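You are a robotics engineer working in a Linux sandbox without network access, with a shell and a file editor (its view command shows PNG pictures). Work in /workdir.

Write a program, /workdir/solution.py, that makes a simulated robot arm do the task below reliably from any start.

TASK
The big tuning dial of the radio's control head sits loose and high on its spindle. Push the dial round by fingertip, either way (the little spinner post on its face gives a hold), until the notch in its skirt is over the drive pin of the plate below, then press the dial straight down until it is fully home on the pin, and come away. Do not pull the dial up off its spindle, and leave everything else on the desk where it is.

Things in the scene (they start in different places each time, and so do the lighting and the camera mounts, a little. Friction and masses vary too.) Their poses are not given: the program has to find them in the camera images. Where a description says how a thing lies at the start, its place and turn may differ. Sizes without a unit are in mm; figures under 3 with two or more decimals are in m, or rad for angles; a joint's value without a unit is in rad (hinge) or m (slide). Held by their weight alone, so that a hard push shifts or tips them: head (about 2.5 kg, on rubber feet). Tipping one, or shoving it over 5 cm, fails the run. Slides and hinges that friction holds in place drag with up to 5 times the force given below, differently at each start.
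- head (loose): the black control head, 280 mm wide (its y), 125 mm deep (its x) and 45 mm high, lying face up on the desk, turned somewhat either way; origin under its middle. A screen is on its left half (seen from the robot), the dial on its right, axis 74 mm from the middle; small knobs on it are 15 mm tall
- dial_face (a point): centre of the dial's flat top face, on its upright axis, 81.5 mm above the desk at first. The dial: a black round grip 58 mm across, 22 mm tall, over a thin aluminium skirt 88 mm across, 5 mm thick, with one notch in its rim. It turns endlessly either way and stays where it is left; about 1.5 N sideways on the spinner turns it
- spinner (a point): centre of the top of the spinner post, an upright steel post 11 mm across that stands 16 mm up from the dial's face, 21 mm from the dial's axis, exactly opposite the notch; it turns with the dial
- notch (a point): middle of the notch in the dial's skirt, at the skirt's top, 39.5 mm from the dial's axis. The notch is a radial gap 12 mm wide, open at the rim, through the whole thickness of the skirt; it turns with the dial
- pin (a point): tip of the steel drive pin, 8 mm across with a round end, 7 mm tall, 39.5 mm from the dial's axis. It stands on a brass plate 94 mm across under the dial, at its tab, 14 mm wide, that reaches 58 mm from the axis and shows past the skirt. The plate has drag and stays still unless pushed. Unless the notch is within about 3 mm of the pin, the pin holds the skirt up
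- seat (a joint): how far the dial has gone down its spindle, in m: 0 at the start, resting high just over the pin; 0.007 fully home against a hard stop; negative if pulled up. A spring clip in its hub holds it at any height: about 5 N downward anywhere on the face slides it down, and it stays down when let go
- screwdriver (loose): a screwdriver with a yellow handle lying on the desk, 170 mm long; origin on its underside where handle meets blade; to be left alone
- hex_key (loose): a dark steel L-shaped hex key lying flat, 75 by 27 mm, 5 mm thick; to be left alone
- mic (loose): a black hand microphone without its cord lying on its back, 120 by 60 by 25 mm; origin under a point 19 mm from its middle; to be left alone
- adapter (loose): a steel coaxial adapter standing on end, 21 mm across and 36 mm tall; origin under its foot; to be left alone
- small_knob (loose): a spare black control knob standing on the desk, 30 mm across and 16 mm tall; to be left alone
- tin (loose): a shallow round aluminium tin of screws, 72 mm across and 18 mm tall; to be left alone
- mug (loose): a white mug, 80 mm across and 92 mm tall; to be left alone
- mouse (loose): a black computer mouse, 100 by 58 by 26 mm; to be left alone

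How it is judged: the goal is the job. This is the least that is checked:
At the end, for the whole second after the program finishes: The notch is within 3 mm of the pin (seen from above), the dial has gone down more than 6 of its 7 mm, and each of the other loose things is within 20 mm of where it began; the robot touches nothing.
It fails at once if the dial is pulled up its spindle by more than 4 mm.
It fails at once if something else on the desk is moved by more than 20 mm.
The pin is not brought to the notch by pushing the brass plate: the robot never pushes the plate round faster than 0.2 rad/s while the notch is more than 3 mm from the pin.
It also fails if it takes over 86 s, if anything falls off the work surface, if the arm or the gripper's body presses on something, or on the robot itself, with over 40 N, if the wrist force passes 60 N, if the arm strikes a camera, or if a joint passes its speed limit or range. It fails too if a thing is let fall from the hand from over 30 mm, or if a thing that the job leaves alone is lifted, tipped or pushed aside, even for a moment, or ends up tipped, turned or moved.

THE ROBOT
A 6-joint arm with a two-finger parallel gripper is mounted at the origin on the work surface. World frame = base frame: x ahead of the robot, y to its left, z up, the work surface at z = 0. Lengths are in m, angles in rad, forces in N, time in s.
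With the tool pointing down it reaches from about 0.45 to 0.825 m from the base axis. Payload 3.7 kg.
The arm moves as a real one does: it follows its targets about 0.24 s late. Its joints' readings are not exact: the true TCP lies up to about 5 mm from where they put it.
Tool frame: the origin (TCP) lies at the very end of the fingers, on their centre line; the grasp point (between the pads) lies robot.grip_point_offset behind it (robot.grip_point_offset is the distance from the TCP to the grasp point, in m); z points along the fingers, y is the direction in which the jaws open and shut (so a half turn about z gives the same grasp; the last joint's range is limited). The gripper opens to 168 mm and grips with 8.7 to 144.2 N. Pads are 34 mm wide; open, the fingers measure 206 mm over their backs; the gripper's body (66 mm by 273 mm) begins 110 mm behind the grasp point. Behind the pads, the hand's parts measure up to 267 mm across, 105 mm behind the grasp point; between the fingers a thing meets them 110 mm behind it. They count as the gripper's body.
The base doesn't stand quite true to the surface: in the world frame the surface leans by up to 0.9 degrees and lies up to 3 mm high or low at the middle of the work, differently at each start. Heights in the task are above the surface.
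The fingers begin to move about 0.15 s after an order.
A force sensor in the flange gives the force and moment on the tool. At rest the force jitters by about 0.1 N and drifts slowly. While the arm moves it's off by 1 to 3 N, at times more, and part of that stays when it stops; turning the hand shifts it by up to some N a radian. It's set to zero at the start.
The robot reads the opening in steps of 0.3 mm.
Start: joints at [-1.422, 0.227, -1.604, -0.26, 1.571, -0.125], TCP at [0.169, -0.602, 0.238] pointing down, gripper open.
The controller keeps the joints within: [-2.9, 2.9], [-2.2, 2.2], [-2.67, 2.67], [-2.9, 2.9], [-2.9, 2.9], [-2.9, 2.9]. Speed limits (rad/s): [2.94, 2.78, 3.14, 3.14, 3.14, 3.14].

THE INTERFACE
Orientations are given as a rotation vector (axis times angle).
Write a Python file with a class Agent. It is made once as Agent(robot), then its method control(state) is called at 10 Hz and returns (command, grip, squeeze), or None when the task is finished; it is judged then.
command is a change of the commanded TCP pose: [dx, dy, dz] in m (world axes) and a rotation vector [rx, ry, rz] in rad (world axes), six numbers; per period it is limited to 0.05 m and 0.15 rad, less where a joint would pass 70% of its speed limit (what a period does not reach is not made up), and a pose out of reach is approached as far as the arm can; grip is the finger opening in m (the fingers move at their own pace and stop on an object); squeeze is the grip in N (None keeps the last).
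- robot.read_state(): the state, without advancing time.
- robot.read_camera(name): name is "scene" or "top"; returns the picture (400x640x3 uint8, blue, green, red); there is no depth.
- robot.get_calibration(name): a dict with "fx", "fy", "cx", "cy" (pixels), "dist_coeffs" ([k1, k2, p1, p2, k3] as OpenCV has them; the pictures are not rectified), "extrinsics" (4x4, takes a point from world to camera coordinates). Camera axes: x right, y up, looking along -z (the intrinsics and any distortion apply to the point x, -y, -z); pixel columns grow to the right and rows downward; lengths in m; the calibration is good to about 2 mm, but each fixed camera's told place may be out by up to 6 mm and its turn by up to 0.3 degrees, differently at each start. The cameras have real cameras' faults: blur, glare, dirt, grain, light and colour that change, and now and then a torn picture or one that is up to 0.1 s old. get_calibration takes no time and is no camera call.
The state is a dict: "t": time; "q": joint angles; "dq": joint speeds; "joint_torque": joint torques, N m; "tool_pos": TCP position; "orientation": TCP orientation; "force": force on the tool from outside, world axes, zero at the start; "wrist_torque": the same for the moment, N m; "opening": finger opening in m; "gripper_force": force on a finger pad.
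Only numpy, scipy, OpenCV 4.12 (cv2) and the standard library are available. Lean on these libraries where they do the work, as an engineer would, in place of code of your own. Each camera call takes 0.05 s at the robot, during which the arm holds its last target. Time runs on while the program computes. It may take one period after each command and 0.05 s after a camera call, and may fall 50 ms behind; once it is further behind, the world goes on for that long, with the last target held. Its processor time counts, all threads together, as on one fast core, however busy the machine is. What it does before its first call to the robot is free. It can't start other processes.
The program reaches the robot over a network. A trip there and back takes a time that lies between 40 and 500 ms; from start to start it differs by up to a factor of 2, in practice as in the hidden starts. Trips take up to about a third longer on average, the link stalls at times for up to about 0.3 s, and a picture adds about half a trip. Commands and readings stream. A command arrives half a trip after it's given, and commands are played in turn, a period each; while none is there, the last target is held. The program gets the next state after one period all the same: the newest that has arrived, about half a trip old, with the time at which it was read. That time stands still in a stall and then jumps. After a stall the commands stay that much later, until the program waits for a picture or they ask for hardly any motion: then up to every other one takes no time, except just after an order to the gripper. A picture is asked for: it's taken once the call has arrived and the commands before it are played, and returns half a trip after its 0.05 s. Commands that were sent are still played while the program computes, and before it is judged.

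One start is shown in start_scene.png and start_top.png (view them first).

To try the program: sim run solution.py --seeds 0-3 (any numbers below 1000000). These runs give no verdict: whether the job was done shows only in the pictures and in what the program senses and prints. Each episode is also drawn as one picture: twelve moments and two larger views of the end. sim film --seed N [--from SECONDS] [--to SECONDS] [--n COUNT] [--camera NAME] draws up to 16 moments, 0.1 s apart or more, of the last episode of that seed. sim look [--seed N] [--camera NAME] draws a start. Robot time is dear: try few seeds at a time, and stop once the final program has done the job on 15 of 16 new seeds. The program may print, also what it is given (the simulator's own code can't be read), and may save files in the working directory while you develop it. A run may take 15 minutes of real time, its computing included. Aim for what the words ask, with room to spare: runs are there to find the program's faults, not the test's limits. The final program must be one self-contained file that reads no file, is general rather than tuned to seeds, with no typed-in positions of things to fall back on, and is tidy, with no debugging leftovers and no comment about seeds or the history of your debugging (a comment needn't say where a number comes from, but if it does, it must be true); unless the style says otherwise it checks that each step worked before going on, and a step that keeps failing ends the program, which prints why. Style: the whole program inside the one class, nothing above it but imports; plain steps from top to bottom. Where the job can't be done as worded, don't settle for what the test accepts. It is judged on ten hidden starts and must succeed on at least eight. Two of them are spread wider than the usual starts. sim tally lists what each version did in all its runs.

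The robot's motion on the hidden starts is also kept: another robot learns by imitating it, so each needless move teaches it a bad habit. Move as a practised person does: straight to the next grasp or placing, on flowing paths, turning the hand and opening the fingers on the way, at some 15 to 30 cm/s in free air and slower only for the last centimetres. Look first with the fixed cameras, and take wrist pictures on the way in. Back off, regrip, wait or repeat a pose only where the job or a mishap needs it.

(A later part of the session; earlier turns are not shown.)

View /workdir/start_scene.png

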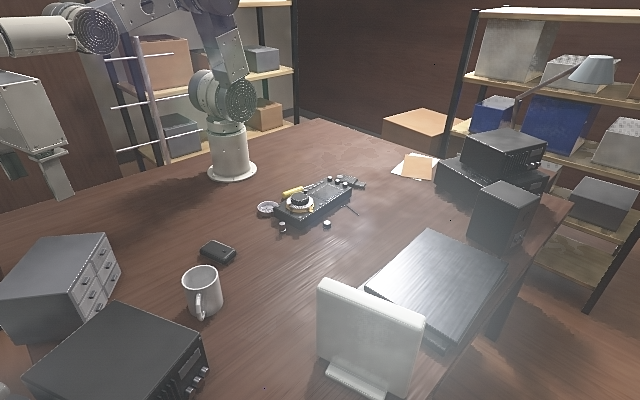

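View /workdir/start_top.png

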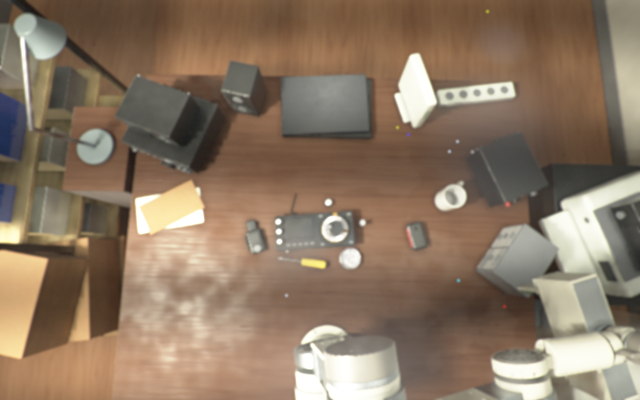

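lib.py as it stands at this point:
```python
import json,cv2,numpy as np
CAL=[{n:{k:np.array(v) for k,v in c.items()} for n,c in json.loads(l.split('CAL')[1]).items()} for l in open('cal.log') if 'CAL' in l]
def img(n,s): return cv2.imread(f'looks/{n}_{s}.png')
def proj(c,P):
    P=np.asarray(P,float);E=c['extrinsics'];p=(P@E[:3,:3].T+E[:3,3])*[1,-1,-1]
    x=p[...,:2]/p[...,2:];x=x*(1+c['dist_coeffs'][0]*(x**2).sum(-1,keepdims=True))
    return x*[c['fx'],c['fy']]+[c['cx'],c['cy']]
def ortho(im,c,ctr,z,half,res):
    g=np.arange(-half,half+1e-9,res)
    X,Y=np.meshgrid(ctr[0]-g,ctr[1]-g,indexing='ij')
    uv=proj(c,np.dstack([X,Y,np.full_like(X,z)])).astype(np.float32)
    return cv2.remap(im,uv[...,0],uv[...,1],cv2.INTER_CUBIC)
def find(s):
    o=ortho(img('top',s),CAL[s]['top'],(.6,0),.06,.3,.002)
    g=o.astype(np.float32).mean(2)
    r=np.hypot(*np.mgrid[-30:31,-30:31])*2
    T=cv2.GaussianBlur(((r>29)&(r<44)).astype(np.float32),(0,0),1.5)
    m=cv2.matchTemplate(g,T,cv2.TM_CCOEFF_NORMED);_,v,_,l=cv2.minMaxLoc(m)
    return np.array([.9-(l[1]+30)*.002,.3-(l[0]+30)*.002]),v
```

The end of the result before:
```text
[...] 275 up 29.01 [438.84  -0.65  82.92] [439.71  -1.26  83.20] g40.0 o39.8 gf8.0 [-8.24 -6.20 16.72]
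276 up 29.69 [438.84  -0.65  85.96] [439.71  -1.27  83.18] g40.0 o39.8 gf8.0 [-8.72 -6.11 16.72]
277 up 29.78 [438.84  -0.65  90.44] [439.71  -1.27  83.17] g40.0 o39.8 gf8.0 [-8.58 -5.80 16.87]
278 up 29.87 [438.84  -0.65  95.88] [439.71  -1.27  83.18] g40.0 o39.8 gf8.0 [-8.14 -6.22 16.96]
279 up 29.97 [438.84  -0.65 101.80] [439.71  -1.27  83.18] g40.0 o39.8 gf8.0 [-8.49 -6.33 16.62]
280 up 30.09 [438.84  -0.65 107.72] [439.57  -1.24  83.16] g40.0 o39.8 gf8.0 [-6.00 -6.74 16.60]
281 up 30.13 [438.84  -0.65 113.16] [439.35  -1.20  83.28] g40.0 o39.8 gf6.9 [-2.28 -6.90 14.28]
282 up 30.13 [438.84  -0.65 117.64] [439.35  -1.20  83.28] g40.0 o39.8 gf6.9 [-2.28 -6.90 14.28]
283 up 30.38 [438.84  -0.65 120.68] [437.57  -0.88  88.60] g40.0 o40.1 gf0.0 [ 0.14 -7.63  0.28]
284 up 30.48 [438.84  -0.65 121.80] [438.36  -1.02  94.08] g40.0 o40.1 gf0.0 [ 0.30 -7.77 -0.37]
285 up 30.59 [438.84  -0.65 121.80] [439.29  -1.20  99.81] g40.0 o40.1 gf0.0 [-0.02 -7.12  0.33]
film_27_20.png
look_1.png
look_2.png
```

View /workdir/pics/film_27_20.png

```bash
cd /workdir; python3 - <<'E'
import pickle,glob
from lib import *
L,P,I=pickle.load(open(glob.glob('data/e1*')[0],'rb'))
u,v=proj(CAL[20]['scene'],[*I['c'],.1]).astype(int)
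cv2.imwrite('v.png',np.hstack([cv2.resize(p[v-70:v+40,u-55:u+55],None,fx=8,fy=8,interpolation=cv2.INTER_CUBIC) for p in P]))
print(L[60]['q'],L[260]['q'])
for i in list(range(90,104))+list(range(150,160))+list(range(190,203)):print(i,L[i]['wrist_torque'].round(3),L[i]['orientation'].round(4))
E
```

View /workdir/v.png

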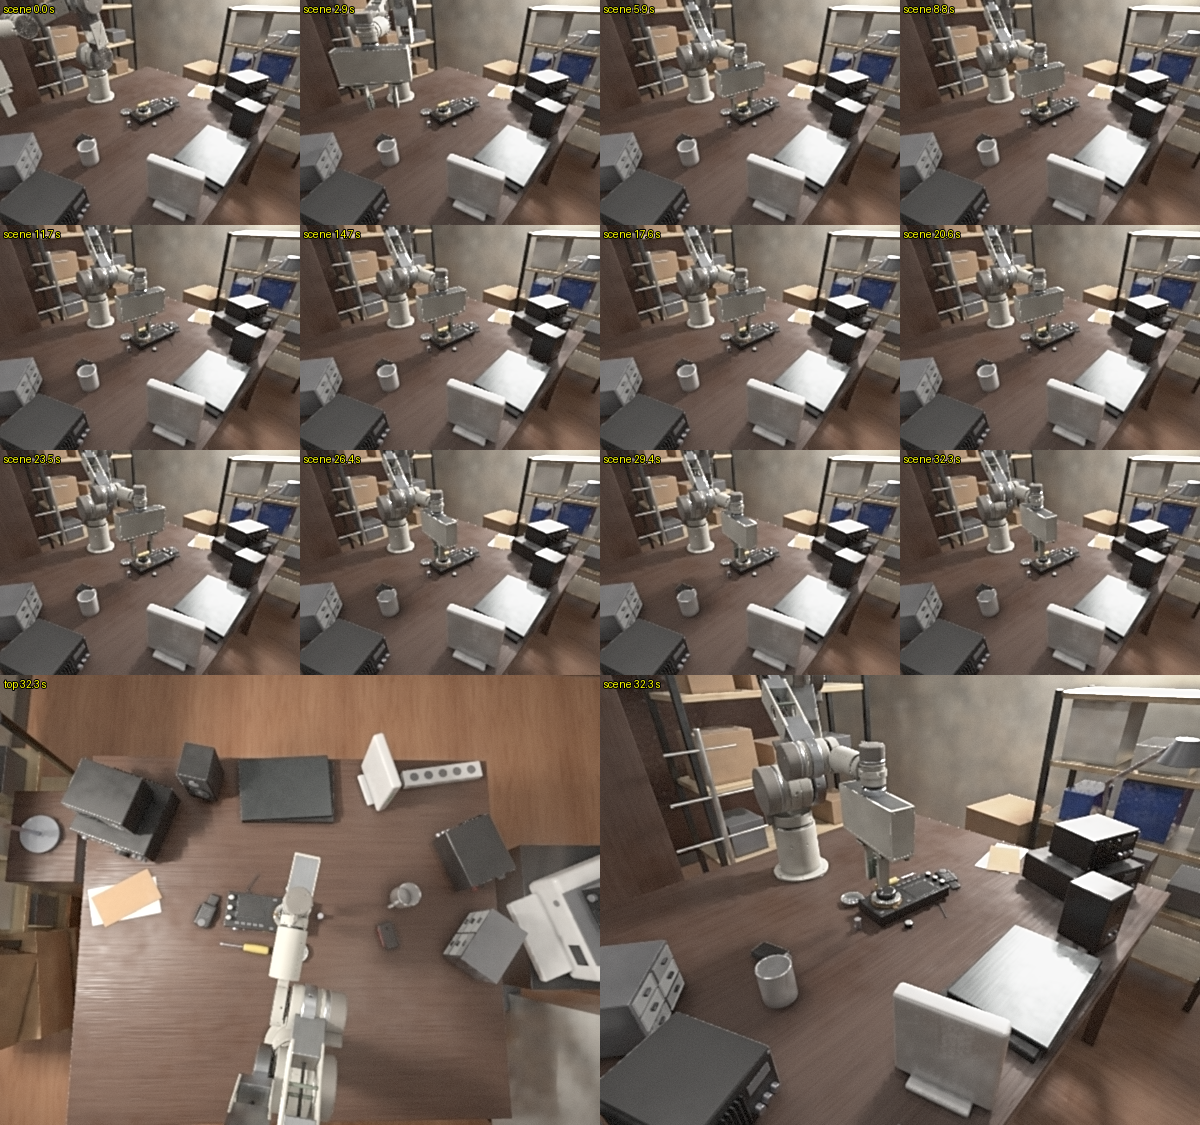

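```text
[-0.13276256  0.02175001 -2.46407885 -0.91504114  1.57076564  0.12443666] [-0.18115281 -0.04485798 -2.45835587 -0.84269539  1.5707051  -1.53130407]
90 [-0.013  0.027 -0.02 ] [ 3.1156 -0.4029 -0.    ]
91 [-0.004  0.026 -0.023] [ 3.1156 -0.4029  0.    ]
92 [-0.016  0.019 -0.029] [ 3.1156 -0.4029 -0.    ]
93 [-0.008  0.024 -0.022] [ 3.1156 -0.4029 -0.    ]
94 [-0.011  0.016 -0.024] [ 3.1156 -0.4029  0.    ]
95 [-0.006  0.022 -0.026] [ 3.1156 -0.4029 -0.    ]
96 [ 0.059  0.009 -0.028] [ 3.1156 -0.4029  0.    ]
97 [ 0.787 -0.217 -0.032] [-3.1148e+00  4.0260e-01 -2.0000e-04]
98 [ 1.414 -0.541 -0.049] [-3.1137e+00  4.0210e-01 -4.0000e-04]
99 [ 1.817 -0.679 -0.047] [-3.1126e+00  4.0170e-01 -5.0000e-04]
100 [ 2.318 -0.841 -0.044] [-3.1113e+00  4.0130e-01 -6.0000e-04]
101 [ 2.611 -0.882 -0.052] [-3.1104e+00  4.0090e-01 -6.0000e-04]
102 [ 2.697 -0.918 -0.045] [-3.1094e+00  4.0050e-01 -6.0000e-04]
103 [ 2.703 -0.921 -0.045] [-3.1093e+00  4.0040e-01 -6.0000e-04]
150 [ 0.007  0.027 -0.041] [ 3.1156 -0.4029 -0.    ]
151 [ 0.002  0.023 -0.036] [ 3.1156 -0.4029  0.    ]
152 [ 0.004  0.027 -0.034] [ 3.1156 -0.4029  0.    ]
153 [ 0.006  0.025 -0.029] [ 3.1156 -0.4029 -0.    ]
154 [-0.815  0.371 -0.057] [ 3.1147 -0.4028 -0.    ]
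155 [-1.117  0.496 -0.052] [ 3.1135e+00 -4.0270e-01 -2.0000e-04]
156 [-1.594  0.707 -0.05 ] [ 3.1122e+00 -4.0260e-01 -2.0000e-04]
157 [-2.059  0.823 -0.058] [ 3.1108e+00 -4.0260e-01 -2.0000e-04]
158 [-1.68   0.771 -0.054] [ 3.1104e+00 -4.0250e-01 -2.0000e-04]
159 [-1.684  0.762 -0.054] [ 3.1104e+00 -4.0250e-01 -2.0000e-04]
190 [ 0.014  0.018 -0.025] [-3.1156  0.4029  0.    ]
191 [ 0.003  0.022 -0.029] [-3.1156  0.4029  0.    ]
192 [ 0.005  0.013 -0.03 ] [-3.1156  0.4029  0.    ]
193 [ 0.008  0.017 -0.026] [-3.1156  0.4029  0.    ]
194 [ 0.012  0.019 -0.03 ] [-3.1156  0.4029  0.    ]
195 [ 0.836 -0.274 -0.041] [-3.1142e+00  4.0270e-01 -1.0000e-04]
196 [ 0.838 -0.348 -0.044] [-3.1133e+00  4.0260e-01 -2.0000e-04]
197 [ 1.561 -0.631 -0.055] [-3.1119e+00  4.0240e-01 -4.0000e-04]
198 [ 1.699 -0.673 -0.065] [-3.1108e+00  4.0230e-01 -4.0000e-04]
199 [ 2.468 -0.864 -0.062] [-3.1092e+00  4.0200e-01 -5.0000e-04]
200 [ 2.617 -0.894 -0.066] [-3.1081e+00  4.0190e-01 -5.0000e-04]
201 [ 2.649 -0.911 -0.065] [-3.1079e+00  4.0180e-01 -5.0000e-04]
202 [ 2.65  -0.914 -0.065] [-3.1079e+00  4.0180e-01 -5.0000e-04]
```

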